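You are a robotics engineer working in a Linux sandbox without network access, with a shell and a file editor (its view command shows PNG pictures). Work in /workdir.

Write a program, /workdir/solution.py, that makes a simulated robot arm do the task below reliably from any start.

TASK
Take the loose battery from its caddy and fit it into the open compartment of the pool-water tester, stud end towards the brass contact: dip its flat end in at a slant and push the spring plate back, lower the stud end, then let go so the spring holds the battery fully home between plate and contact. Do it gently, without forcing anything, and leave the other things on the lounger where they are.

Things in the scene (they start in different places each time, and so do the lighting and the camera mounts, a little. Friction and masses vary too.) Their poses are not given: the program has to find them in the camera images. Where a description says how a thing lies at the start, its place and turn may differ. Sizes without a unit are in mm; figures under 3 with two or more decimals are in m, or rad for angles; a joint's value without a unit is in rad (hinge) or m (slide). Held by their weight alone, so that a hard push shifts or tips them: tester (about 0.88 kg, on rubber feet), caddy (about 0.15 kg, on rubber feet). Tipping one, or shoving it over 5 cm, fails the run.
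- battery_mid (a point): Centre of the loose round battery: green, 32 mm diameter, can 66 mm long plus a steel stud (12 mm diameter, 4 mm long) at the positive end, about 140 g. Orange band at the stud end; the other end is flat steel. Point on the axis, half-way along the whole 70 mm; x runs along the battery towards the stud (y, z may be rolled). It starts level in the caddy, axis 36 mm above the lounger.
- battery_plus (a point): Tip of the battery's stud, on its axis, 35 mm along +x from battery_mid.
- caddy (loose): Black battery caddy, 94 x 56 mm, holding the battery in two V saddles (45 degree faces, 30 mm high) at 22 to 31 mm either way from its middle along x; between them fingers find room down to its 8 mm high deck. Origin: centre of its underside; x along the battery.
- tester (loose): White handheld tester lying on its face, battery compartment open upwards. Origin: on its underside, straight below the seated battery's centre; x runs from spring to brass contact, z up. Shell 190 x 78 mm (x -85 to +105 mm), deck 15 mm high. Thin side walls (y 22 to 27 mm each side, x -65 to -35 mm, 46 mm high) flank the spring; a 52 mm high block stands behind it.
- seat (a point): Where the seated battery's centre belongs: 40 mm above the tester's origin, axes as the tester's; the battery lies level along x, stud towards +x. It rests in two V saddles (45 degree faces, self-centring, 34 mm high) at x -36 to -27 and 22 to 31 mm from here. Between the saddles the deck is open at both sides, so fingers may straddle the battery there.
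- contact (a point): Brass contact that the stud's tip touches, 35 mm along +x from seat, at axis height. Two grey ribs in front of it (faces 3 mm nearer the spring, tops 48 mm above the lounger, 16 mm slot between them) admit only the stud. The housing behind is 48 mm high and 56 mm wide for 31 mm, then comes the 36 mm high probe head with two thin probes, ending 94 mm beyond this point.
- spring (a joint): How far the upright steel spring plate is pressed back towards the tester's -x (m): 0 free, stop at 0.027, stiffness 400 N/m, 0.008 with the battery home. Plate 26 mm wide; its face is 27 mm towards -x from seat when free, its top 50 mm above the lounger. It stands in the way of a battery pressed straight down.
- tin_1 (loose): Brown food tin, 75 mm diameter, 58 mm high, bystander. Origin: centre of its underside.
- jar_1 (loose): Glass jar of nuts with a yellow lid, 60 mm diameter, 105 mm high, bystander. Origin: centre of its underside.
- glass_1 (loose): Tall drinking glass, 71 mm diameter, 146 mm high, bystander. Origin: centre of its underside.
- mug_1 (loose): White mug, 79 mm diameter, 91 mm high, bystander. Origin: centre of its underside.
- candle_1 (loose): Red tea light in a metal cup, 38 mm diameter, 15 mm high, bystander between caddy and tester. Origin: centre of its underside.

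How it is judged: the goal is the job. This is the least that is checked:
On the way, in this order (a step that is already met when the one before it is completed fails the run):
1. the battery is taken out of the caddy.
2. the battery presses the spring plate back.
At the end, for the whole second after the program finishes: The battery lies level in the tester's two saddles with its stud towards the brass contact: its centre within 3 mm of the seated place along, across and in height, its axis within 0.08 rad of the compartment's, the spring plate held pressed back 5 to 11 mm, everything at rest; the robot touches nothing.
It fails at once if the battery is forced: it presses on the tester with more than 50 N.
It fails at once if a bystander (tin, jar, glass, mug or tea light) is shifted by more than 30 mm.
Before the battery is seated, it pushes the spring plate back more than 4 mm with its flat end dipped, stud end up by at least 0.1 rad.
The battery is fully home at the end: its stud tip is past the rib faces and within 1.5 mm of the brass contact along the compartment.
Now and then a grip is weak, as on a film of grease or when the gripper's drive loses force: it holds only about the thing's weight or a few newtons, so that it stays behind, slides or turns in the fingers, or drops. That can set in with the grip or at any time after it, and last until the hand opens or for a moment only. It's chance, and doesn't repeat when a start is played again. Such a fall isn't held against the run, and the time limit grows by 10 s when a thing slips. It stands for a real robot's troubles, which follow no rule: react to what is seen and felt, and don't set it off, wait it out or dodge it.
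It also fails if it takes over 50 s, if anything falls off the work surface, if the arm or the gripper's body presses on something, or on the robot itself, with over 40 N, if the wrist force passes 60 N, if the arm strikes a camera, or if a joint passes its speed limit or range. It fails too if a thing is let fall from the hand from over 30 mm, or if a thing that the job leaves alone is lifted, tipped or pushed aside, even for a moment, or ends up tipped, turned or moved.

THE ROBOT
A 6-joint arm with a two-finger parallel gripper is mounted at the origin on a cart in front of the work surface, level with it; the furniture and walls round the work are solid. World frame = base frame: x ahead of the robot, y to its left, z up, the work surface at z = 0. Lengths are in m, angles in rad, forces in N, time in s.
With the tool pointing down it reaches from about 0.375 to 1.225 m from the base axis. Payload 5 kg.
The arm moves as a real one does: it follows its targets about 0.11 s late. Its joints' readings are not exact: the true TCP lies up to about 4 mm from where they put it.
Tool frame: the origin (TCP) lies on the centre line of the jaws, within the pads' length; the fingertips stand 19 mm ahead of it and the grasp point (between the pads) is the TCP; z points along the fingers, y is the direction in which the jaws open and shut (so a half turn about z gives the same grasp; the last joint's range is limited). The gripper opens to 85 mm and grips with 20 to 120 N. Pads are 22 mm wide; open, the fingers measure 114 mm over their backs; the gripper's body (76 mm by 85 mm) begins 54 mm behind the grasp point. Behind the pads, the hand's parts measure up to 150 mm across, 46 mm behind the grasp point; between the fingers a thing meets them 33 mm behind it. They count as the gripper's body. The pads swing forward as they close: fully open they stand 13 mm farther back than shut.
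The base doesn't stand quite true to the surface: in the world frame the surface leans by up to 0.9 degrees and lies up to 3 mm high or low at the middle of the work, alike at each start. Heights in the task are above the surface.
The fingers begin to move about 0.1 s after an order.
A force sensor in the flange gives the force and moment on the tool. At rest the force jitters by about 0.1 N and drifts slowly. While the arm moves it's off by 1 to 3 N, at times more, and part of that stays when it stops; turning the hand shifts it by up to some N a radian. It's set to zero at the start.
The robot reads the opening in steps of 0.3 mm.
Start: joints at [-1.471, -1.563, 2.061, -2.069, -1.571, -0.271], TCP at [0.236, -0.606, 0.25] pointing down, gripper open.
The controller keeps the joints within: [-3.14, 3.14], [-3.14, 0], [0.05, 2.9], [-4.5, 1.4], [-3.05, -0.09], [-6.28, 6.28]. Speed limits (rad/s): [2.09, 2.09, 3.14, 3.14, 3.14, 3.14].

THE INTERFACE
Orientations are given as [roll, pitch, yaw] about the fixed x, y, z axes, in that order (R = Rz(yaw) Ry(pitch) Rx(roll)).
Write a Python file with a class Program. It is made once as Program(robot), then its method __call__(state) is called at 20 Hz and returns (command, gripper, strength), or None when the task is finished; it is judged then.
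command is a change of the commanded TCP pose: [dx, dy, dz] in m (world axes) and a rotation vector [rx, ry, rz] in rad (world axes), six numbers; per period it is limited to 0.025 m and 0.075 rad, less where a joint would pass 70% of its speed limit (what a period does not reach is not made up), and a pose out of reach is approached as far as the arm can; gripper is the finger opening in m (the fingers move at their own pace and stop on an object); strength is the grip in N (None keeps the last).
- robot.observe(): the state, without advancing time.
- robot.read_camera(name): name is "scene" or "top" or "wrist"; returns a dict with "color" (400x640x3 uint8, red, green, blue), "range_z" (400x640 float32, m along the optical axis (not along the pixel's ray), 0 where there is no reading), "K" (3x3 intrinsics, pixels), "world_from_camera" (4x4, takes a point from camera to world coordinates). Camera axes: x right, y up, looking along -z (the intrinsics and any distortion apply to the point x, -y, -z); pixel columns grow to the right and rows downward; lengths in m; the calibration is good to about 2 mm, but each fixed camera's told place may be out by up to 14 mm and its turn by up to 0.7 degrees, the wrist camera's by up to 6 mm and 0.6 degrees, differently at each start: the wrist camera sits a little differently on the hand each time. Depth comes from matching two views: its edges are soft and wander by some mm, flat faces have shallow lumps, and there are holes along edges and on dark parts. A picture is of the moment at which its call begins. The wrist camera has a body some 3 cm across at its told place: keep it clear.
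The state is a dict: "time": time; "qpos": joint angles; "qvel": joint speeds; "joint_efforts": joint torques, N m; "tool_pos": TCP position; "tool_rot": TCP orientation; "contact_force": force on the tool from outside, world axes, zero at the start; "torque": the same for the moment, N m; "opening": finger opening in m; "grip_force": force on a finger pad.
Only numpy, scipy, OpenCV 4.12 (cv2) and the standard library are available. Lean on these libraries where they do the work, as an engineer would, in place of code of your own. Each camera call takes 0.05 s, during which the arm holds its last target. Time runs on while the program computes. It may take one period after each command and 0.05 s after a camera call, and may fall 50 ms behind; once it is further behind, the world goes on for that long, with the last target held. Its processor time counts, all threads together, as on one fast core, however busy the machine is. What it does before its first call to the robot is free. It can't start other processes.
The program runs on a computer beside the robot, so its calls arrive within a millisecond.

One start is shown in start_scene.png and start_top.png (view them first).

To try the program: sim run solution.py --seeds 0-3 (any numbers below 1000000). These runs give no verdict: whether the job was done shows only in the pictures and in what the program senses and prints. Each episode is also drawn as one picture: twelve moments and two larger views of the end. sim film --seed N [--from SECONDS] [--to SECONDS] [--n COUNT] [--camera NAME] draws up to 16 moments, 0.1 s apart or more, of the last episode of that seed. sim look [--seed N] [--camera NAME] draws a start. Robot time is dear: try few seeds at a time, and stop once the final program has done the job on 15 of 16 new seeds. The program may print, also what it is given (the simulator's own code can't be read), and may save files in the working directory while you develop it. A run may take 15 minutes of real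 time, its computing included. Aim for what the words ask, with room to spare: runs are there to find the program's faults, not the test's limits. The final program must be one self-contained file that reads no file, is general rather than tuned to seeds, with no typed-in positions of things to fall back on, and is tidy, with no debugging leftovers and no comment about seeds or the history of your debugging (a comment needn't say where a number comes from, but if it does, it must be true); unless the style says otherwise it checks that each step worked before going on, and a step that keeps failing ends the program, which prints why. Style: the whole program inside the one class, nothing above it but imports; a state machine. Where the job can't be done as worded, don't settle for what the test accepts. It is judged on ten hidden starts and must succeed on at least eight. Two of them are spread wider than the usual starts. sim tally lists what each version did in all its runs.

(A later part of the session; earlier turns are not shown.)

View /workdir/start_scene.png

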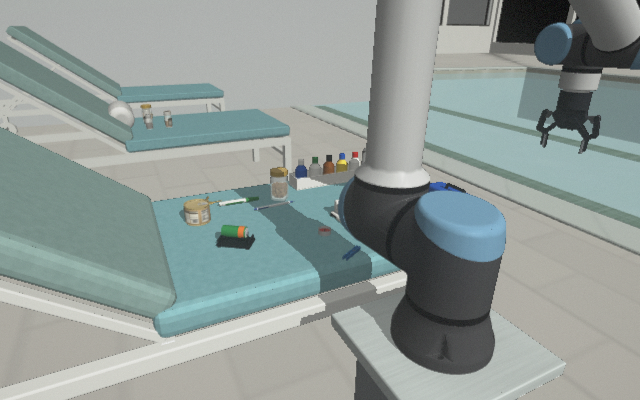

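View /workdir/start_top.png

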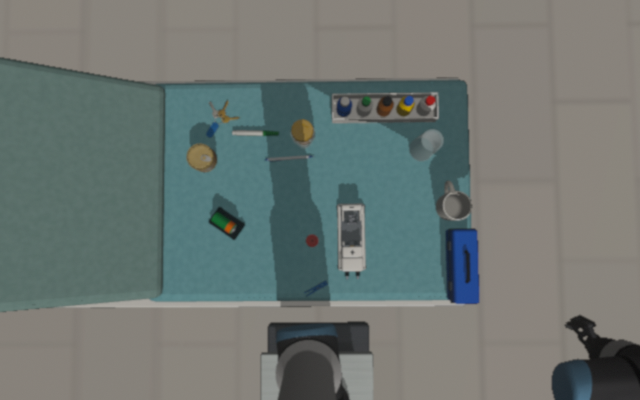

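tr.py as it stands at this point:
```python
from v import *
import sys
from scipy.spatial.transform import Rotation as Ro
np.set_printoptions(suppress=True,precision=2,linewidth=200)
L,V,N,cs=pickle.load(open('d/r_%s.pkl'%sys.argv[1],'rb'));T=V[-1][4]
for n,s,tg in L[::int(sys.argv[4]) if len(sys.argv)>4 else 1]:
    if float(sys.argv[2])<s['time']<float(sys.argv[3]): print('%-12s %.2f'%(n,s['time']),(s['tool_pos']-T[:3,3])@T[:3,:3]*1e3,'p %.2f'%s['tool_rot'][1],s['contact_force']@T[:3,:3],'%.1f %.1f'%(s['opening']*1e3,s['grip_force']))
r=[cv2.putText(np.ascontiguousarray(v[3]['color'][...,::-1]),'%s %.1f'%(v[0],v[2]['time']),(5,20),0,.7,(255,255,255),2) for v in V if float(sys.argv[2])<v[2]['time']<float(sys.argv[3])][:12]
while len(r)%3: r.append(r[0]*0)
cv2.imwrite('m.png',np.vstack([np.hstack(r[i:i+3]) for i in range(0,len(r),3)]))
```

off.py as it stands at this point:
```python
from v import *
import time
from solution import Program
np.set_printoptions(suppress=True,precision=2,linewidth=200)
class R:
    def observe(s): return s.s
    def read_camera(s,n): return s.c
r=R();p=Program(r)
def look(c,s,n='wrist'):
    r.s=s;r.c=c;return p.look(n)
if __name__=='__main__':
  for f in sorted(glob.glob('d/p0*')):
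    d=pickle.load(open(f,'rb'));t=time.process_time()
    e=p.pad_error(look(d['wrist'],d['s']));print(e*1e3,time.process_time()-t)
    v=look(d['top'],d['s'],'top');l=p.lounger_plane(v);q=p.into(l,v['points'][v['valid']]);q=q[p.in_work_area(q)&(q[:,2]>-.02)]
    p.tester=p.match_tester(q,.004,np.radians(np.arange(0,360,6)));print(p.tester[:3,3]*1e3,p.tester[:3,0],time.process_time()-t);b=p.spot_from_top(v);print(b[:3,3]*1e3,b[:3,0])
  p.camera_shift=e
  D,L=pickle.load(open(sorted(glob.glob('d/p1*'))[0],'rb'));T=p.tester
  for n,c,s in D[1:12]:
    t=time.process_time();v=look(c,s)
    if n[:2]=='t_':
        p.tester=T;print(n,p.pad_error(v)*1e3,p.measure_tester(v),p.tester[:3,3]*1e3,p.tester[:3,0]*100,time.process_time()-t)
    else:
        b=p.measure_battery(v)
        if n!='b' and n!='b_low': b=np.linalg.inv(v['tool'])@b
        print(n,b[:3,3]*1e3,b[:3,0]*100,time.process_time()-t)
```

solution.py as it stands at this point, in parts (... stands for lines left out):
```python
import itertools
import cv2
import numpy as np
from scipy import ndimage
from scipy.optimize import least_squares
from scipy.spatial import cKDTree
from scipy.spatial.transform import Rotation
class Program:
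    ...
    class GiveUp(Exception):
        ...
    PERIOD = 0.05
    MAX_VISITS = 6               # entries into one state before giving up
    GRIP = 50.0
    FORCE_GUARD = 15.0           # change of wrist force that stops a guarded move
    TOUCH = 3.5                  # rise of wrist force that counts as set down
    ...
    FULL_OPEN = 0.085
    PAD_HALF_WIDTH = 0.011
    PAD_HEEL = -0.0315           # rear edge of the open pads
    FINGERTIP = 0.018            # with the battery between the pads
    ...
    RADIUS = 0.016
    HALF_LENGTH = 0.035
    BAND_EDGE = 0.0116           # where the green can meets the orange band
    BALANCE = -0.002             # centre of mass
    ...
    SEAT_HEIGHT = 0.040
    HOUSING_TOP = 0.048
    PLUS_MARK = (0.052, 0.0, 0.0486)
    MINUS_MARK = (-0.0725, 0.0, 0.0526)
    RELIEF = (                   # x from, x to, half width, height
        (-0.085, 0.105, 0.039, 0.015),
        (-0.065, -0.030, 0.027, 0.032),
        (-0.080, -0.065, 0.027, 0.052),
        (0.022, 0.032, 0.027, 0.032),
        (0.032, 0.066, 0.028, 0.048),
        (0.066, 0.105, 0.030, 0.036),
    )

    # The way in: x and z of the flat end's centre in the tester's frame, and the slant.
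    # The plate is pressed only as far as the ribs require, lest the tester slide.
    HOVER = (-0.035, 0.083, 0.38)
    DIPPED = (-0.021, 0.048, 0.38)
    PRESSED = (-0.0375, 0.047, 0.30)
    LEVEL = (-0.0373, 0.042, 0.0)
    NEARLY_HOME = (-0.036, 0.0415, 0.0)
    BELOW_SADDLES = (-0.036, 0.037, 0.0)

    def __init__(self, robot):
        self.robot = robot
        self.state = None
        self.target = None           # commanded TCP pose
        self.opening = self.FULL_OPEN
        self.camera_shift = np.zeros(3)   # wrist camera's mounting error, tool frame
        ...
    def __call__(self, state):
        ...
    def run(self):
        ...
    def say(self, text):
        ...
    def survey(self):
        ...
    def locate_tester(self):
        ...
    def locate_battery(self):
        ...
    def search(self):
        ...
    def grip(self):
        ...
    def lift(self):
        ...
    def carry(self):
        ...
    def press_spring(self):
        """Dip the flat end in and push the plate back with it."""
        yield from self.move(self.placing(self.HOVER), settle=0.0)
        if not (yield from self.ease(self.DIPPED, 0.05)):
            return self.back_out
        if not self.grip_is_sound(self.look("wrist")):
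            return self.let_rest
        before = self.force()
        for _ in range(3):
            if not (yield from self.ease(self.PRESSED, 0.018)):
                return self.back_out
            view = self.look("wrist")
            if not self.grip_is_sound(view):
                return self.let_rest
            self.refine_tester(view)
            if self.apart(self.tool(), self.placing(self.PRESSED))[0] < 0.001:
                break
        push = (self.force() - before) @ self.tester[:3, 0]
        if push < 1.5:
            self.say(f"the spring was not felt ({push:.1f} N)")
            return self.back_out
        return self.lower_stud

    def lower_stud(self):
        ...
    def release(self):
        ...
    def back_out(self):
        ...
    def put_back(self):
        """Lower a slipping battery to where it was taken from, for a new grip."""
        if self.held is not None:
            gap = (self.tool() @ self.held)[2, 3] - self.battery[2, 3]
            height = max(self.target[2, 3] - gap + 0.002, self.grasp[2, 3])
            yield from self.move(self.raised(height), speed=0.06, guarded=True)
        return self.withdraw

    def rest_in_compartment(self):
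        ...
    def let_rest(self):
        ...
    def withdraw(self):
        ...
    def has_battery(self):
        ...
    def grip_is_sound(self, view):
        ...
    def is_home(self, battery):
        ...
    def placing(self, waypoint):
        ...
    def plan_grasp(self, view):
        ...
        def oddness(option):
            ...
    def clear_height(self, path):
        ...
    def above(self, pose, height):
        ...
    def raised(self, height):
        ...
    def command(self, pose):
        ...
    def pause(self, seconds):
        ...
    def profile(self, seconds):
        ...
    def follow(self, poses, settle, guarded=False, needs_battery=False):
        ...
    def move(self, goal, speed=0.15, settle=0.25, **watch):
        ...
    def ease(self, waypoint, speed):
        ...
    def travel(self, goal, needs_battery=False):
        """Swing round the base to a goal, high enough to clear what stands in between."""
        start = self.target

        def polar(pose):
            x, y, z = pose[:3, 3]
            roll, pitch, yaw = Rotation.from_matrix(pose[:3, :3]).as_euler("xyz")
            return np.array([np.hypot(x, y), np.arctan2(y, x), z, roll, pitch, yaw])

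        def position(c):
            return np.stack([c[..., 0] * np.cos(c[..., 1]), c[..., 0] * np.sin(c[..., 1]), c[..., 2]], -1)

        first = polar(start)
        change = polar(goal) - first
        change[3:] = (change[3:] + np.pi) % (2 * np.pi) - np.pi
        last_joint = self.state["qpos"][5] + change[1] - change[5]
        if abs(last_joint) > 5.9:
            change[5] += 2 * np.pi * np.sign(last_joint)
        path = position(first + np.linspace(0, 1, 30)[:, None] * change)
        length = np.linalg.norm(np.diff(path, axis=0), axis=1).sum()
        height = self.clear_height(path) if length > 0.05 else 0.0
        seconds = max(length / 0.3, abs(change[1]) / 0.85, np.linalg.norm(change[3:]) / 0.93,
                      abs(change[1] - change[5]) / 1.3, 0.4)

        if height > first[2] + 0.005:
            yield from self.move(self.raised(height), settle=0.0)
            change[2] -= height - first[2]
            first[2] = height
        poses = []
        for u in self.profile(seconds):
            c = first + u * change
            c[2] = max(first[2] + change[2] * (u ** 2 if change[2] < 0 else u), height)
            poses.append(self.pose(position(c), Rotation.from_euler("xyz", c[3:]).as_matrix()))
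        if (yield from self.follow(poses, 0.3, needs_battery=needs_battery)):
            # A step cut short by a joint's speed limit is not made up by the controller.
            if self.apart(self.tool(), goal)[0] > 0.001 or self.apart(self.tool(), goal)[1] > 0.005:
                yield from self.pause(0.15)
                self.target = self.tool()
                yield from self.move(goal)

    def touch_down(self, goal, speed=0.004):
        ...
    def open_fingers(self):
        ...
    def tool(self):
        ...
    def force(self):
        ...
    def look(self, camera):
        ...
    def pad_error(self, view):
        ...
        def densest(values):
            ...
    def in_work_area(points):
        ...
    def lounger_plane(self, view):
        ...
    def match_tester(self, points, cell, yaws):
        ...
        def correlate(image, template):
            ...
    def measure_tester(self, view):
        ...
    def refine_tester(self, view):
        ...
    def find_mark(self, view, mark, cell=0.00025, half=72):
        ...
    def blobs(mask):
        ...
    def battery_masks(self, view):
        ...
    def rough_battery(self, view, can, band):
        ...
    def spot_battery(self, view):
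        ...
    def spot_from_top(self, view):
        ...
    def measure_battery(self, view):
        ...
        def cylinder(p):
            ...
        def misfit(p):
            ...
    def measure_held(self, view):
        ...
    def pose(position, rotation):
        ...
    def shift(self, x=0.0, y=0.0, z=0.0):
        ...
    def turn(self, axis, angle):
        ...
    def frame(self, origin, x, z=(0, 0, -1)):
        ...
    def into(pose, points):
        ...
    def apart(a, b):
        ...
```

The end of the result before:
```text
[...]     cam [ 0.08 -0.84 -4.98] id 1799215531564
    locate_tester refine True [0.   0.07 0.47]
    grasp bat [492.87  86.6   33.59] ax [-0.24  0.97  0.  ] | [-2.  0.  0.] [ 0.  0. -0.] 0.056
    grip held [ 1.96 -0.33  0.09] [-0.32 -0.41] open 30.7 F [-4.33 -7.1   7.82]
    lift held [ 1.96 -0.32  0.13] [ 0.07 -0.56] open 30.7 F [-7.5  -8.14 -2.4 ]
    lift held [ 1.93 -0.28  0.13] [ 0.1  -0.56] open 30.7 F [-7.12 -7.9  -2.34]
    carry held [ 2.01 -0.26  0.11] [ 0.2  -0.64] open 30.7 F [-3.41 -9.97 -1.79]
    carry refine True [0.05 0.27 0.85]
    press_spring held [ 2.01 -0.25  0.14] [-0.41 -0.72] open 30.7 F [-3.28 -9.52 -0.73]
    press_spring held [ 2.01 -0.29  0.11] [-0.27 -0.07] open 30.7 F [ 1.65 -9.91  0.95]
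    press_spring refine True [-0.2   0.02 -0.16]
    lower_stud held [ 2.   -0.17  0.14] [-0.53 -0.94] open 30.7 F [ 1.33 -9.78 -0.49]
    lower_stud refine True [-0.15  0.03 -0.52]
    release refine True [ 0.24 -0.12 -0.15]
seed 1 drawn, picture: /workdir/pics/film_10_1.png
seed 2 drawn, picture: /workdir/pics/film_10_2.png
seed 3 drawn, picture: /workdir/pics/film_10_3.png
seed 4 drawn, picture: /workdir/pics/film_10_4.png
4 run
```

```bash
cd /workdir; python3 tr.py 1799215531595 8 9.5;python3 tr.py 1799215531595 17.5 22
```

View /workdir/m.png

```text
grip         8.01 [ 71.15 237.83  36.02] p -0.00 [ 3.32  2.62 -0.07] 42.7 0.0
grip         8.06 [ 71.15 237.82  36.02] p -0.00 [3.13 2.39 0.15] 35.4 0.0
grip         8.11 [ 71.05 237.89  36.11] p -0.00 [6.65 0.32 9.09] 30.7 48.6
grip         8.16 [ 71.08 237.88  36.13] p -0.00 [6.4  0.61 7.09] 30.7 48.7
lift         8.21 [ 71.08 237.88  36.14] p -0.00 [6.5  1.06 6.86] 30.7 48.8
lift         8.31 [ 71.13 237.88  36.17] p -0.00 [4.4  3.02 0.5 ] 30.7 49.0
lift         8.36 [ 71.26 237.78  36.71] p -0.00 [ 3.4   2.43 -2.59] 31.0 26.6
lift         8.41 [ 71.37 237.72  38.54] p -0.00 [ 3.39  3.38 -1.58] 31.8 7.0
lift         8.46 [ 71.34 237.77  41.65] p -0.00 [ 4.11  2.37 -1.09] 31.8 5.1
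lift         8.51 [ 71.33 237.84  45.17] p -0.00 [ 4.08  2.8  -0.74] 31.8 4.7
lift         8.56 [ 71.23 237.93  48.1 ] p -0.00 [ 3.69  2.32 -0.85] 31.8 4.4
lift         8.61 [ 71.16 238.    49.8 ] p -0.00 [ 4.13  2.46 -1.1 ] 31.8 4.3
lift         8.66 [ 71.17 237.99  50.54] p -0.00 [ 4.18  1.92 -1.04] 31.8 4.2
lift         8.71 [ 71.19 237.99  50.85] p -0.00 [ 3.6   2.35 -1.38] 31.8 4.2
put_back     8.76 [ 71.18 237.98  50.97] p -0.00 [ 3.56  2.11 -1.2 ] 31.8 4.2
put_back     8.86 [ 71.19 237.97  51.02] p -0.00 [ 3.06  2.52 -1.42] 31.8 4.2
put_back     8.91 [ 71.19 237.97  51.13] p -0.00 [ 3.28  2.24 -1.6 ] 31.8 4.1
put_back     8.96 [ 71.21 237.96  51.42] p -0.00 [ 2.93  2.22 -1.36] 31.8 4.1
put_back     9.01 [ 71.22 237.96  51.9 ] p -0.00 [ 3.12  2.34 -1.55] 31.8 4.6
put_back     9.06 [ 71.21 237.98  52.46] p -0.00 [ 3.56  1.98 -1.41] 31.8 4.7
put_back     9.11 [ 71.21 237.98  52.91] p -0.00 [ 3.56  1.77 -1.31] 31.8 4.8
put_back     9.16 [ 71.2  237.99  53.17] p -0.00 [ 3.53  2.28 -1.08] 31.8 4.8
put_back     9.21 [ 71.18 238.    53.3 ] p -0.00 [ 3.7   2.57 -0.81] 31.6 4.8
put_back     9.26 [ 71.19 238.    53.35] p -0.00 [ 3.57  2.18 -0.91] 31.6 4.8
withdraw     9.31 [ 71.2  238.    53.36] p -0.00 [ 3.72  2.27 -1.17] 31.6 4.8
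withdraw     9.36 [ 71.19 238.    53.37] p -0.00 [ 3.36  2.5  -0.94] 31.6 4.8
withdraw     9.41 [ 71.2  238.    53.37] p -0.00 [ 3.37  1.92 -1.33] 31.6 4.8
withdraw     9.46 [ 71.19 238.    53.38] p -0.00 [ 3.88  2.33 -0.59] 37.5 0.0
press_spring 17.51 [12.48  0.01 62.03] p -0.38 [ 0.67  3.56 -2.31] 30.5 49.5
press_spring 17.56 [12.47  0.02 61.95] p -0.38 [ 0.91  3.22 -2.18] 30.5 49.5
press_spring 17.61 [12.47  0.02 61.92] p -0.38 [ 0.51  3.51 -1.96] 30.5 49.5
press_spring 17.71 [12.46  0.02 61.91] p -0.38 [ 0.55  3.24 -2.15] 30.5 49.5
press_spring 17.76 [12.38  0.02 61.9 ] p -0.38 [ 0.11  3.13 -2.11] 30.5 49.5
press_spring 17.81 [12.18  0.   61.85] p -0.38 [ 0.78  2.93 -2.16] 30.5 49.5
press_spring 17.86 [11.78  0.01 61.76] p -0.37 [ 0.87  3.09 -1.99] 30.5 49.5
press_spring 17.91 [11.18  0.02 61.63] p -0.37 [ 1.47  3.18 -2.64] 30.5 49.5
press_spring 17.96 [10.41  0.03 61.45] p -0.37 [ 1.09  3.53 -1.82] 30.5 49.5
press_spring 18.01 [ 9.48  0.03 61.24] p -0.36 [ 0.83  3.7  -2.29] 30.5 49.5
press_spring 18.06 [ 8.43  0.03 61.  ] p -0.36 [ 1.32  3.58 -2.54] 30.5 49.5
press_spring 18.11 [ 7.29  0.04 60.74] p -0.35 [ 1.95  4.09 -2.5 ] 30.5 49.5
press_spring 18.16 [ 6.1   0.03 60.46] p -0.34 [ 1.44  4.54 -1.39] 30.5 49.5
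press_spring 18.21 [ 4.9   0.03 60.16] p -0.34 [ 1.49  3.78 -1.24] 30.5 49.5
press_spring 18.26 [ 3.68  0.03 59.87] p -0.33 [ 2.16  3.01 -1.59] 30.5 49.5
press_spring 18.31 [ 2.51  0.03 59.57] p -0.33 [ 2.71  2.97 -0.46] 30.5 49.5
press_spring 18.36 [ 1.4   0.03 59.3 ] p -0.32 [ 3.4   2.58 -0.63] 30.5 49.6
press_spring 18.41 [ 0.36  0.02 59.05] p -0.32 [ 4.44  3.52 -0.33] 30.5 49.6
press_spring 18.46 [-0.54  0.02 58.81] p -0.31 [ 4.39  2.99 -0.67] 30.5 49.6
press_spring 18.51 [-1.31  0.02 58.63] p -0.31 [4.19 3.6  0.08] 30.5 49.6
press_spring 18.56 [-1.87  0.01 58.48] p -0.30 [ 4.69  3.07 -0.39] 30.5 49.6
press_spring 18.61 [-2.24  0.02 58.39] p -0.30 [ 4.97  3.22 -0.07] 30.5 49.6
press_spring 18.66 [-2.43  0.01 58.34] p -0.30 [ 5.18  3.02 -0.16] 30.5 49.6
press_spring 18.71 [-2.51  0.01 58.32] p -0.30 [ 5.33  3.03 -0.22] 30.5 49.6
press_spring 18.76 [-2.57  0.01 58.31] p -0.30 [ 5.06  2.77 -0.28] 30.5 49.6
lower_stud   18.81 [-2.59  0.01 58.31] p -0.30 [ 5.25  3.   -0.04] 30.5 49.6
lower_stud   18.91 [-2.6   0.01 58.3 ] p -0.30 [4.89 3.07 0.08] 30.5 49.6
lower_stud   18.96 [-2.63  0.02 58.27] p -0.30 [5.09 2.83 0.04] 30.5 49.6
lower_stud   19.01 [-2.66  0.03 58.12] p -0.30 [ 5.16  3.13 -0.14] 30.5 49.6
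lower_stud   19.06 [-2.67  0.03 57.83] p -0.29 [4.81 3.59 0.18] 30.5 49.6
lower_stud   19.11 [-2.56  0.02 57.34] p -0.28 [ 5.32  3.17 -0.12] 30.5 49.6
lower_stud   19.16 [-2.55  0.03 56.78] p -0.27 [ 4.83  3.34 -0.75] 30.5 49.6
lower_stud   19.21 [-2.48  0.03 56.06] p -0.26 [ 4.45  3.42 -0.02] 30.5 49.6
lower_stud   19.26 [-2.38  0.02 55.23] p -0.24 [5.27 3.59 0.74] 30.5 49.6
lower_stud   19.31 [-2.26  0.01 54.3 ] p -0.22 [ 4.62  3.81 -0.53] 30.5 49.6
lower_stud   19.36 [-2.13 -0.01 53.31] p -0.20 [5.49 4.43 0.22] 30.5 49.6
lower_stud   19.41 [-2.   -0.02 52.26] p -0.18 [ 4.88  4.06 -0.26] 30.5 49.6
lower_stud   19.46 [-1.88 -0.03 51.2 ] p -0.16 [ 4.43  3.47 -0.85] 30.5 49.6
lower_stud   19.51 [-1.79 -0.03 50.14] p -0.14 [ 2.72  4.33 -1.22] 30.5 49.6
lower_stud   19.56 [-1.7  -0.04 49.09] p -0.12 [ 2.47  2.98 -0.81] 30.5 49.6
lower_stud   19.61 [-1.64 -0.04 48.1 ] p -0.10 [ 2.18  3.09 -0.05] 30.5 49.6
lower_stud   19.66 [-1.61 -0.04 47.18] p -0.08 [1.69 3.31 0.2 ] 30.5 49.6
lower_stud   19.71 [-1.55 -0.03 46.31] p -0.06 [ 0.8   3.46 -0.49] 30.5 49.6
lower_stud   19.76 [-1.5  -0.05 45.53] p -0.05 [-0.22  3.76 -0.15] 30.5 49.6
lower_stud   19.81 [-1.46 -0.04 44.86] p -0.03 [-1.14  4.08  0.23] 30.5 49.6
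lower_stud   19.86 [-1.42 -0.04 44.3 ] p -0.02 [-1.27  3.34 -0.35] 30.5 49.6
lower_stud   19.91 [-1.4  -0.03 43.9 ] p -0.01 [-1.04  3.04 -0.08] 30.5 49.6
lower_stud   19.96 [-1.48 -0.02 43.69] p -0.01 [-1.64  3.42  0.2 ] 30.5 49.6
lower_stud   20.01 [-1.48 -0.02 43.56] p -0.00 [-1.96  2.71  0.15] 30.5 49.6
lower_stud   20.06 [-1.49 -0.01 43.51] p -0.00 [-1.38  2.69  0.06] 30.5 49.6
lower_stud   20.11 [-1.51 -0.01 43.5 ] p -0.00 [-0.88  2.97 -0.18] 30.5 49.6
lower_stud   20.16 [-1.51 -0.01 43.48] p -0.00 [-1.04  3.11 -0.16] 30.5 49.6
lower_stud   20.26 [-1.52 -0.01 43.47] p -0.00 [-0.59  3.18  0.05] 30.5 49.6
lower_stud   20.31 [-1.54 -0.02 43.39] p -0.00 [0.54 3.35 0.01] 30.5 49.6
lower_stud   20.36 [-1.61 -0.05 43.15] p -0.00 [ 1.87  3.16 -0.65] 30.5 49.5
lower_stud   20.41 [-1.68 -0.1  42.75] p -0.00 [ 3.63  3.21 -0.87] 30.5 49.5
lower_stud   20.46 [-1.82 -0.15 42.33] p 0.00 [ 3.41  3.47 -1.54] 30.5 49.4
lower_stud   20.51 [-1.97 -0.18 42.02] p 0.00 [ 4.32  3.4  -0.52] 30.5 49.4
lower_stud   20.56 [-2.05 -0.19 41.83] p 0.00 [ 3.99  3.06 -1.37] 30.5 49.4
lower_stud   20.61 [-2.09 -0.2  41.75] p 0.00 [ 3.57  3.04 -0.62] 30.5 49.4
lower_stud   20.66 [-2.13 -0.21 41.72] p 0.00 [ 4.18  3.61 -1.33] 30.5 49.4
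lower_stud   20.71 [-2.14 -0.2  41.72] p 0.00 [ 3.69  3.67 -1.03] 30.5 49.4
lower_stud   20.76 [-2.16 -0.2  41.71] p 0.00 [ 3.99  3.47 -1.04] 30.5 49.4
lower_stud   20.81 [-2.16 -0.2  41.63] p 0.00 [ 3.56  3.27 -1.21] 30.5 49.4
lower_stud   20.86 [-2.16 -0.19 41.5 ] p 0.00 [ 3.97  3.88 -1.24] 30.5 49.4
lower_stud   20.91 [-2.15 -0.2  41.32] p 0.00 [ 3.81  3.49 -1.23] 30.5 49.4
lower_stud   20.96 [-2.16 -0.2  41.14] p 0.00 [ 4.03  3.31 -0.86] 30.5 49.4
lower_stud   21.01 [-2.16 -0.19 40.96] p 0.00 [ 3.81  3.33 -1.12] 30.5 49.4
lower_stud   21.06 [-2.18 -0.19 40.77] p 0.00 [3.83 2.53 0.3 ] 30.5 49.5
lower_stud   21.11 [-2.24 -0.24 40.63] p 0.00 [4.2  1.49 2.57] 30.5 49.7
release      21.16 [-2.35 -0.25 40.55] p 0.00 [3.7  1.26 2.81] 30.5 49.8
release      21.21 [-2.35 -0.26 40.62] p 0.00 [ 2.63  1.69 -0.58] 30.5 49.5
release      21.26 [-2.25 -0.26 40.68] p 0.00 [ 3.68  2.   -1.27] 30.5 49.5
release      21.31 [-2.44 -0.2  40.85] p 0.00 [0.47 3.41 0.31] 36.4 0.0
release      21.36 [-2.61 -0.15 40.99] p 0.00 [0.69 3.13 0.24] 43.8 0.0
release      21.41 [-2.65 -0.14 41.03] p 0.00 [ 0.49  3.66 -0.33] 46.0 0.0
release      21.46 [-2.65 -0.14 41.04] p 0.00 [0.57 3.69 0.32] 46.0 0.0
release      21.51 [-2.64 -0.13 41.08] p 0.00 [ 0.48  3.34 -0.2 ] 46.0 0.0
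release      21.56 [-2.55 -0.13 41.56] p 0.00 [ 0.87  3.01 -0.6 ] 46.0 0.0
release      21.61 [-2.47 -0.12 43.17] p 0.00 [ 1.17  3.52 -1.38] 46.0 0.0
release      21.66 [-2.4  -0.09 46.28] p 0.00 [ 1.31  3.64 -1.2 ] 46.0 0.0
release      21.71 [-2.41 -0.04 50.88] p 0.00 [ 0.13  3.01 -0.65] 46.0 0.0
release      21.76 [-2.44  0.02 56.68] p 0.00 [-0.1   3.13 -0.94] 46.0 0.0
release      21.81 [-2.51  0.1  63.34] p 0.00 [ 0.2   3.77 -0.37] 46.0 0.0
release      21.86 [-2.57  0.17 70.46] p 0.00 [-0.51  3.33 -0.87] 46.0 0.0
release      21.91 [-2.63  0.24 77.63] p 0.00 [ 0.4   2.65 -1.14] 46.0 0.0
release      21.96 [-2.68  0.3  84.41] p 0.00 [ 1.24  2.64 -0.42] 46.0 0.0
```

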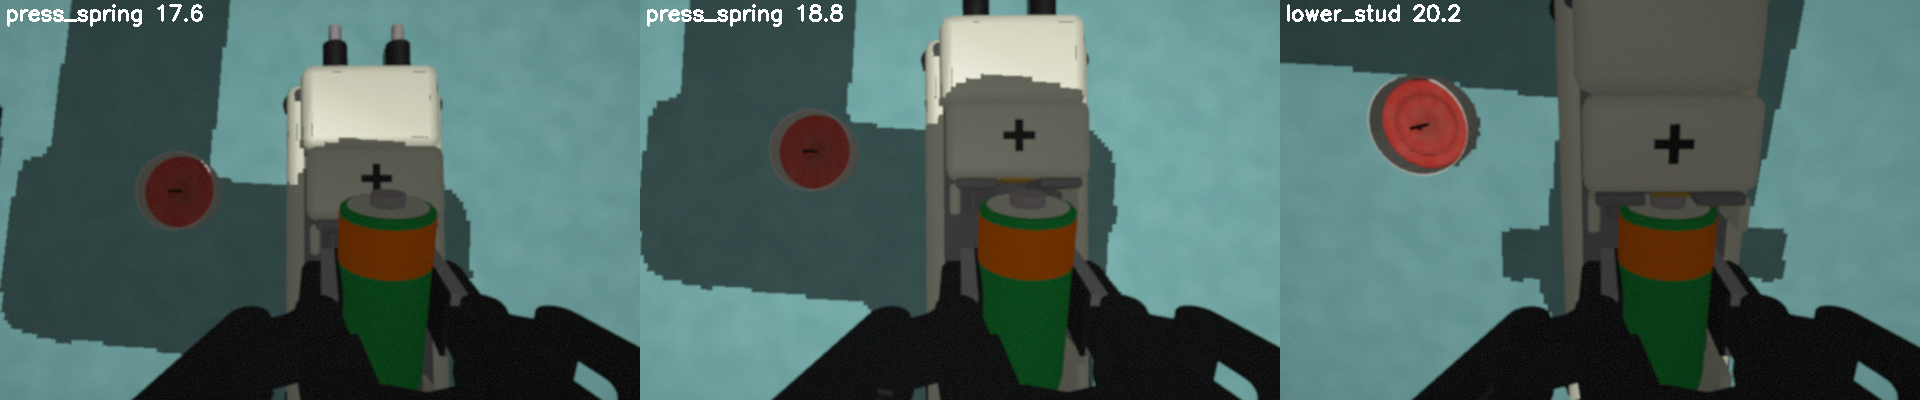

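```bash
cd /workdir; cat > a3.py <<'E'
from off import *
import sys
for id in sys.argv[1:]:
  L,V,N,cs=pickle.load(open('d/r_%s.pkl'%id,'rb'));T=V[-1][4];p.camera_shift=cs;print(id)
  for n,c,s,im,t in V:
    if c!='wrist' or n not in('locate_tester','carry','press_spring','lower_stud','release'): continue
    v=look(im,s);l=p.lounger_plane(v);h=cv2.cvtColor(im['color'],cv2.COLOR_RGB2HSV)
    m=((h[...,0]<6)|(h[...,0]>172))&(h[...,1]>120)&v['valid']&(v['points'][...,2]<.025)
    p.tester=T;p.refine_tester(v)
    print('%-14s'%n,'normal',l[:3,2]@T[:3,:3]*1e3,'tea',p.into(T,v['points'][m].mean(0))*1e3 if m.sum()>200 else None,m.sum(),'plus',p.into(T,p.tester[:3,3])*1e3,'q',s['qpos'],s['joint_efforts'])
E
python3 a3.py 1799215531595 1799215410841 1799215531618 1799215531136
```

```text
1799215531595
locate_tester  normal [  -0.   -0. 1000.] tea [54.3  97.61  8.61] 2706 plus [ 2.72 -0.03  0.58] q [-0.11 -1.59  2.34 -2.32 -1.57  2.93] [  0.39 -33.64 -35.26  -4.12   0.03  -0.  ]
carry          normal [  -0.58   -2.16 1000.  ] tea [54.18 95.22  9.33] 2609 plus [2.7  0.12 1.19] q [-0.06 -1.41  2.17 -1.96 -1.62  3.04] [  0.44 -50.42 -34.38  -3.13  -0.09   0.02]
press_spring   normal [  -0.66   -2.25 1000.  ] tea [53.54 92.42  8.9 ] 3548 plus [3.23 0.27 1.03] q [-0.06 -1.38  2.22 -2.04 -1.62  3.04] [  0.56 -50.78 -31.95  -3.11  -0.1    0.  ]
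press_spring   normal [  -0.54   -1.75 1000.  ] tea [53.61 92.28  8.73] 3848 plus [2.63 0.13 0.87] q [-0.07 -1.38  2.24 -2.13 -1.61  3.03] [ -0.01 -49.52 -33.8   -4.52  -0.     0.02]
lower_stud     normal [  -0.63   -0.12 1000.  ] tea [53.49 92.54  7.78] 5772 plus [-0.01 -0.    0.08] q [-0.08 -1.43  2.42 -2.56 -1.58  3.01] [  0.51 -40.87 -26.56  -3.69  -0.12   0.05]
release        normal [  -0.49   -0.25 1000.  ] tea [53.53 93.04  8.06] 3319 plus [ 0.09 -0.07  0.36] q [-0.08 -1.54  2.38 -2.41 -1.58  3.01] [  0.37 -34.92 -32.4   -4.13  -0.01  -0.01]
1799215410841
locate_tester  normal [   0.    0. 1000.] tea None 0 plus [ 3.05 -0.2   0.48] q [ 0.12 -1.54  2.29 -2.32 -1.57  2.95] [  0.37 -38.18 -35.34  -4.12   0.01  -0.01]
carry          normal [   0.11   -0.95 1000.  ] tea None 0 plus [4.21 0.71 1.11] q [ 0.13 -1.38  2.14 -1.96 -1.65  2.96] [  0.32 -53.19 -34.25  -3.15  -0.15   0.  ]
press_spring   normal [   0.46   -0.96 1000.  ] tea None 0 plus [3.81 0.2  0.9 ] q [ 0.12 -1.33  2.17 -2.03 -1.65  2.96] [  0.54 -55.21 -32.18  -3.14  -0.14  -0.01]
press_spring   normal [   0.27   -0.82 1000.  ] tea None 0 plus [2.76 0.02 0.78] q [ 0.13 -1.32  2.16 -2.09 -1.64  2.96] [  0.31 -55.16 -34.    -4.47   0.1    0.  ]
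lower_stud     normal [   0.28    0.35 1000.  ] tea None 0 plus [0.02 0.01 0.07] q [ 0.1  -1.38  2.36 -2.53 -1.58  2.92] [  0.31 -46.95 -31.06  -5.06   0.16  -0.02]
release        normal [   0.35    0.31 1000.  ] tea None 0 plus [ 0.3  -0.3   0.38] q [ 0.1  -1.49  2.32 -2.4  -1.58  2.91] [  0.38 -40.3  -32.57  -4.16  -0.01  -0.  ]
1799215531618
locate_tester  normal [   0.    0. 1000.] tea None 0 plus [ 0.47 -0.34  0.47] q [ 0.12 -1.54  2.29 -2.32 -1.57  2.95] [  0.37 -38.18 -35.34  -4.12   0.01  -0.01]
carry          normal [   0.13   -0.95 1000.  ] tea None 0 plus [ 0.39 -0.16  1.  ] q [ 0.13 -1.36  2.11 -1.95 -1.65  2.96] [  0.34 -55.31 -34.55  -3.14  -0.15   0.  ]
press_spring   normal [   0.12   -0.87 1000.  ] tea None 0 plus [0.87 0.04 0.79] q [ 0.13 -1.33  2.16 -2.02 -1.65  2.96] [  0.56 -55.64 -32.24  -3.08  -0.15   0.01]
press_spring   normal [   0.21   -0.6  1000.  ] tea None 0 plus [ 0.23 -0.08  0.65] q [ 0.13 -1.33  2.18 -2.12 -1.63  2.96] [  0.39 -54.12 -33.94  -4.45   0.12  -0.01]
lower_stud     normal [   0.27    0.51 1000.  ] tea None 0 plus [0.03 0.   0.  ] q [ 0.1  -1.39  2.36 -2.54 -1.58  2.92] [  0.18 -46.69 -31.31  -5.21   0.16  -0.  ]
release        normal [   0.37    0.24 1000.  ] tea None 0 plus [ 0.33 -0.12  0.29] q [ 0.1  -1.49  2.33 -2.41 -1.58  2.92] [  0.37 -39.82 -32.51  -4.15  -0.01  -0.  ]
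1799215531136
locate_tester  normal [  -0.    0. 1000.] tea [  63.6  -108.2     7.74] 2554 plus [ 0.57 -1.19  0.15] q [-0.47 -1.56  2.31 -2.32 -1.57  2.99] [  0.5  -36.87 -35.18  -4.1    0.01  -0.01]
carry          normal [ -0.36  -4.3  999.99] tea [  63.58 -107.35    8.02] 2335 plus [ 0.71 -0.45  1.  ] q [-0.45 -1.4   2.16 -1.95 -1.63  2.98] [  0.65 -51.11 -34.21  -3.08  -0.1    0.04]
press_spring   normal [ -0.39  -4.22 999.99] tea [  63.27 -107.41    7.79] 3176 plus [0.86 0.01 0.81] q [-0.46 -1.37  2.21 -2.03 -1.63  2.98] [  0.74 -51.3  -31.69  -3.04  -0.07   0.  ]
press_spring   normal [ -0.28  -3.15 999.99] tea [  63.23 -107.64    7.88] 3409 plus [ 0.37 -0.23  0.68] q [-0.46 -1.38  2.23 -2.12 -1.62  2.97] [  0.39 -50.08 -33.42  -4.39   0.12  -0.01]
lower_stud     normal [  -0.09    0.21 1000.  ] tea [  59.99 -100.93    7.29] 2089 plus [-0.01  0.    0.  ] q [-0.49 -1.43  2.41 -2.54 -1.57  2.94] [  0.2  -42.41 -30.8   -5.15   0.15  -0.  ]
release        normal [  -0.36    0.28 1000.  ] tea [  63.09 -107.89    7.63] 2999 plus [ 0.38 -0.61  0.01] q [-0.49 -1.54  2.38 -2.4  -1.57  2.94] [  0.46 -35.33 -32.39  -4.11   0.01  -0.01]
```

```bash
cd /workdir; python3 - <<'E'
s=open('solution.py').read()
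def R(a,b):
    global s
    assert s.count(a)==1,a
    s=s.replace(a,b)
R("""    PRESSED = (-0.0375, 0.047, 0.30)
    LEVEL = (-0.0373, 0.042, 0.0)
    NEARLY_HOME = (-0.036, 0.0415, 0.0)
    BELOW_SADDLES = (-0.036, 0.037, 0.0)
""","""    PRESSED = (-0.0367, 0.0475, 0.30)
    LEVEL = (-0.0365, 0.0425, 0.0)
    NEARLY_HOME = (-0.0358, 0.0415, 0.0)
    BELOW_SADDLES = (-0.0358, 0.037, 0.0)
""")
R("self.placing(self.PRESSED))[0] < 0.001:","self.placing(self.PRESSED))[0] < 0.0008:")
R("""            height = max(self.target[2, 3] - gap + 0.002, self.grasp[2, 3])
""","""            height = max(self.target[2, 3] - max(gap - 0.002, 0.0), self.grasp[2, 3])
""")
R("seconds = max(length / 0.3,","speed = 0.2 if needs_battery else 0.3\n        seconds = max(length / speed,")
open('solution.py','w').write(s)
E
cat > inj.py <<'E'

_Q=Program
class Program(_Q):
    done=False
    def grip_is_sound(s,v):
        r=super().grip_is_sound(v)
        if MODE=='dip' and s.cur=='press_spring' and not s.done: s.done=True;s.say('INJECT');return False
        return r
    def follow(s,poses,settle,guarded=False,needs_battery=False):
        if MODE!='dip' and s.cur=='carry' and not s.done and len(poses)>15:
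            k=int(len(poses)*MODE);s.done=True
            yield from super().follow(poses[:k],0);s.say('INJECT');s.opening=.04
            return (yield from super().follow(poses[k:],settle,guarded,needs_battery))
        return (yield from super().follow(poses,settle,guarded,needs_battery))
E
mk(){ (cat solution.py dbg_tail.py; echo "MODE=$1"; cat inj.py) > $2; }; mk "'dip'" i1.py; mk 0.4 i2.py; sim run i1.py --seeds 3; sim run i2.py --seeds 2
```

```text
seed 3: ran (29.69 s, 0.14 s of it while the program computed)
  peaks (forces smoothed over 0.04 s; joint_speed as a share of its limit): {'wrist_N': 11.3, 'joint_speed': 0.52}
  printed:
     13.0 s  INJECT
     15.7 s  battery off its seat by [ 9.5 -0.6 -6.6] mm, 0.666 rad
     15.9 s  battery off its seat by [ 9.4 -0.6 -6.5] mm, 0.665 rad
     16.1 s  battery off its seat by [ 9.5 -0.6 -6.5] mm, 0.669 rad
     16.3 s  the battery is not home
     28.3 s  battery off its seat by [ 0.2 -0.7  0.4] mm, 0.033 rad
     28.3 s  done: the battery is home
    survey@0.0 locate_tester@0.1 locate_battery@4.1 grip@6.4 lift@8.3 carry@9.5 press_spring@11.7 let_rest@13.0 release@14.5 locate_battery@16.3 grip@17.2 lift@19.3 carry@20.5 press_spring@21.2 lower_stud@24.8 release@27.2
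    cam [ 0.8  -0.72  2.7 ] id 1799215715355
    locate_tester refine True [0.01 0.05 0.22]
    grasp bat [ 471.08 -111.88   36.39] ax [-0.02  1.    0.  ] | [-2. -0.  0.] [ 0.  0. -0.] 0.056
    grip held [ 1.99 -0.14  0.72] [-0.14 -0.52] open 30.7 F [6.18 0.78 6.67]
    lift held [ 1.93 -0.04  0.77] [-0.1  -0.36] open 30.5 F [ 3.89  2.15 -2.7 ]
    lift held [ 1.96 -0.06  0.77] [ 0.01 -0.36] open 30.5 F [ 3.59  2.5  -2.8 ]
    carry held [ 1.94 -0.07  0.75] [-0.38 -0.26] open 30.5 F [ 0.92  3.61 -2.77]
    carry refine True [-0.12  0.22  0.59]
    press_spring held [ 1.95 -0.06  0.77] [-0.22 -0.49] open 30.5 F [ 0.61  3.2  -2.05]
    release refine True [ 1.84 -6.42  0.14]
    release refine True [ 0.02  0.03 -0.06]
    release refine True [-0.05  0.02  0.05]
    grasp bat [516.8  132.41  44.46] ax [-0.79  0.01  0.61] | [-0.96  0.   -3.86] [ 0.   -0.26  0.  ] 0.056
    grip held [ 3.43 -0.11  2.88] [ -1.35 -26.53] open 30.5 F [0.14 4.12 2.14]
    lift held [ 3.45 -0.11  2.88] [ -1.91 -26.28] open 30.5 F [ 0.6   3.7  -2.74]
    lift held [ 3.37 -0.08  2.89] [ -1.61 -26.42] open 30.5 F [ 0.68  3.46 -2.84]
    carry held [ 3.44 -0.15  2.87] [ -1.26 -26.26] open 30.5 F [ 1.26  3.12 -2.08]
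    carry refine True [-0.12 -0.41 -0.67]
    press_spring held [ 3.3  -0.13  2.9 ] [ -1.27 -26.18] open 30.5 F [ 0.57  3.44 -1.35]
    press_spring held [ 3.28 -0.05  2.97] [ -1.55 -25.88] open 30.5 F [ 4.85  3.31 -0.4 ]
    press_spring refine True [-0.24  0.1  -0.39]
    press_spring held [ 3.5  -0.07  2.89] [ -1.32 -26.15] open 30.5 F [ 5.23  2.95 -0.36]
    press_spring refine True [-0.01  0.03  0.02]
    press_spring held [ 3.46 -0.22  2.89] [ -0.9  -26.18] open 30.5 F [ 5.02  3.1  -0.31]
    press_spring refine True [-0.08 -0.03  0.02]
    lower_stud held [ 3.44 -0.12  2.9 ] [ -1.48 -26.4 ] open 30.5 F [ 4.52  3.35 -1.58]
    lower_stud refine True [-0.12 -0.01 -0.74]
    release refine True [ 0.17 -0.08  0.25]
seed 3 drawn, picture: /workdir/pics/film_11_3.png
1 run
seed 2: ran (25.87 s, 0.12 s of it while the program computed)
  peaks (forces smoothed over 0.04 s; joint_speed as a share of its limit): {'wrist_N': 10.01, 'joint_speed': 0.6}
  printed:
     10.0 s  INJECT
     10.5 s  the battery has left the hand
     24.5 s  battery off its seat by [0.2 0.3 0.1] mm, 0.013 rad
     24.5 s  done: the battery is home
    survey@0.0 locate_tester@0.1 locate_battery@3.8 grip@6.1 lift@8.0 carry@9.3 search@10.5 locate_battery@11.7 grip@12.7 lift@14.5 carry@15.9 press_spring@17.4 lower_stud@20.9 release@23.4
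    cam [ 5.84 -1.2  -0.18] id 1799215799234
    locate_tester refine True [-0.01  0.03  0.27]
    grasp bat [520.77 227.46  32.24] ax [0.35 0.94 0.  ] | [-2.  0.  0.] [-0.  0.  0.] 0.056
    grip held [1.97 0.16 0.39] [ 0.59 -0.03] open 30.7 F [ 6.41 -1.26  5.64]
    lift held [2.06 0.13 0.46] [ 0.31 -0.08] open 30.7 F [ 3.55 -2.16 -1.85]
    lift held [1.99 0.05 0.49] [ 1.04 -0.12] open 30.7 F [ 3.96 -2.06 -1.79]
    grasp bat [546.27  94.59  13.27] ax [-0.34  0.94  0.01] | [-2.  0. -8.] [0. 0. 0.] 0.056
    grip held [1.7  0.16 9.4 ] [-0.48 -0.3 ] open 30.5 F [ 5.71 -1.37  4.88]
    lift held [1.7  0.13 9.47] [-0.29 -0.12] open 30.2 F [ 5.3  -1.03 -1.43]
    lift held [1.65 0.1  9.44] [-0.08 -0.05] open 30.2 F [ 5.64 -1.35 -1.61]
    carry held [1.74 0.12 9.47] [-0.35 -0.33] open 30.2 F [ 4.    0.69 -0.78]
    carry refine True [0.14 0.71 0.84]
    press_spring held [1.73 0.04 9.45] [ 0.17 -0.04] open 30.2 F [ 3.7   1.22 -0.69]
    press_spring held [1.67 0.16 9.44] [-0.03  0.39] open 30.2 F [8.29 1.93 1.34]
    press_spring refine True [-0.34  0.11 -0.26]
    press_spring held [1.76 0.11 9.53] [-0.41 -0.05] open 30.2 F [8.85 1.15 1.23]
    press_spring refine True [-0.08  0.15  0.04]
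    press_spring held [1.65 0.01 9.45] [-0.1  -0.05] open 30.2 F [ 8.37  0.42 -0.27]
    press_spring refine True [-0.02 -0.01 -0.03]
    lower_stud held [1.71 0.13 9.46] [-0.29 -0.32] open 30.2 F [ 7.57  1.05 -0.51]
    lower_stud refine True [-0.26  0.15 -0.74]
    release refine True [ 0.3  -0.53  0.08]
seed 2 drawn, picture: /workdir/pics/film_12_2.png
1 run
```

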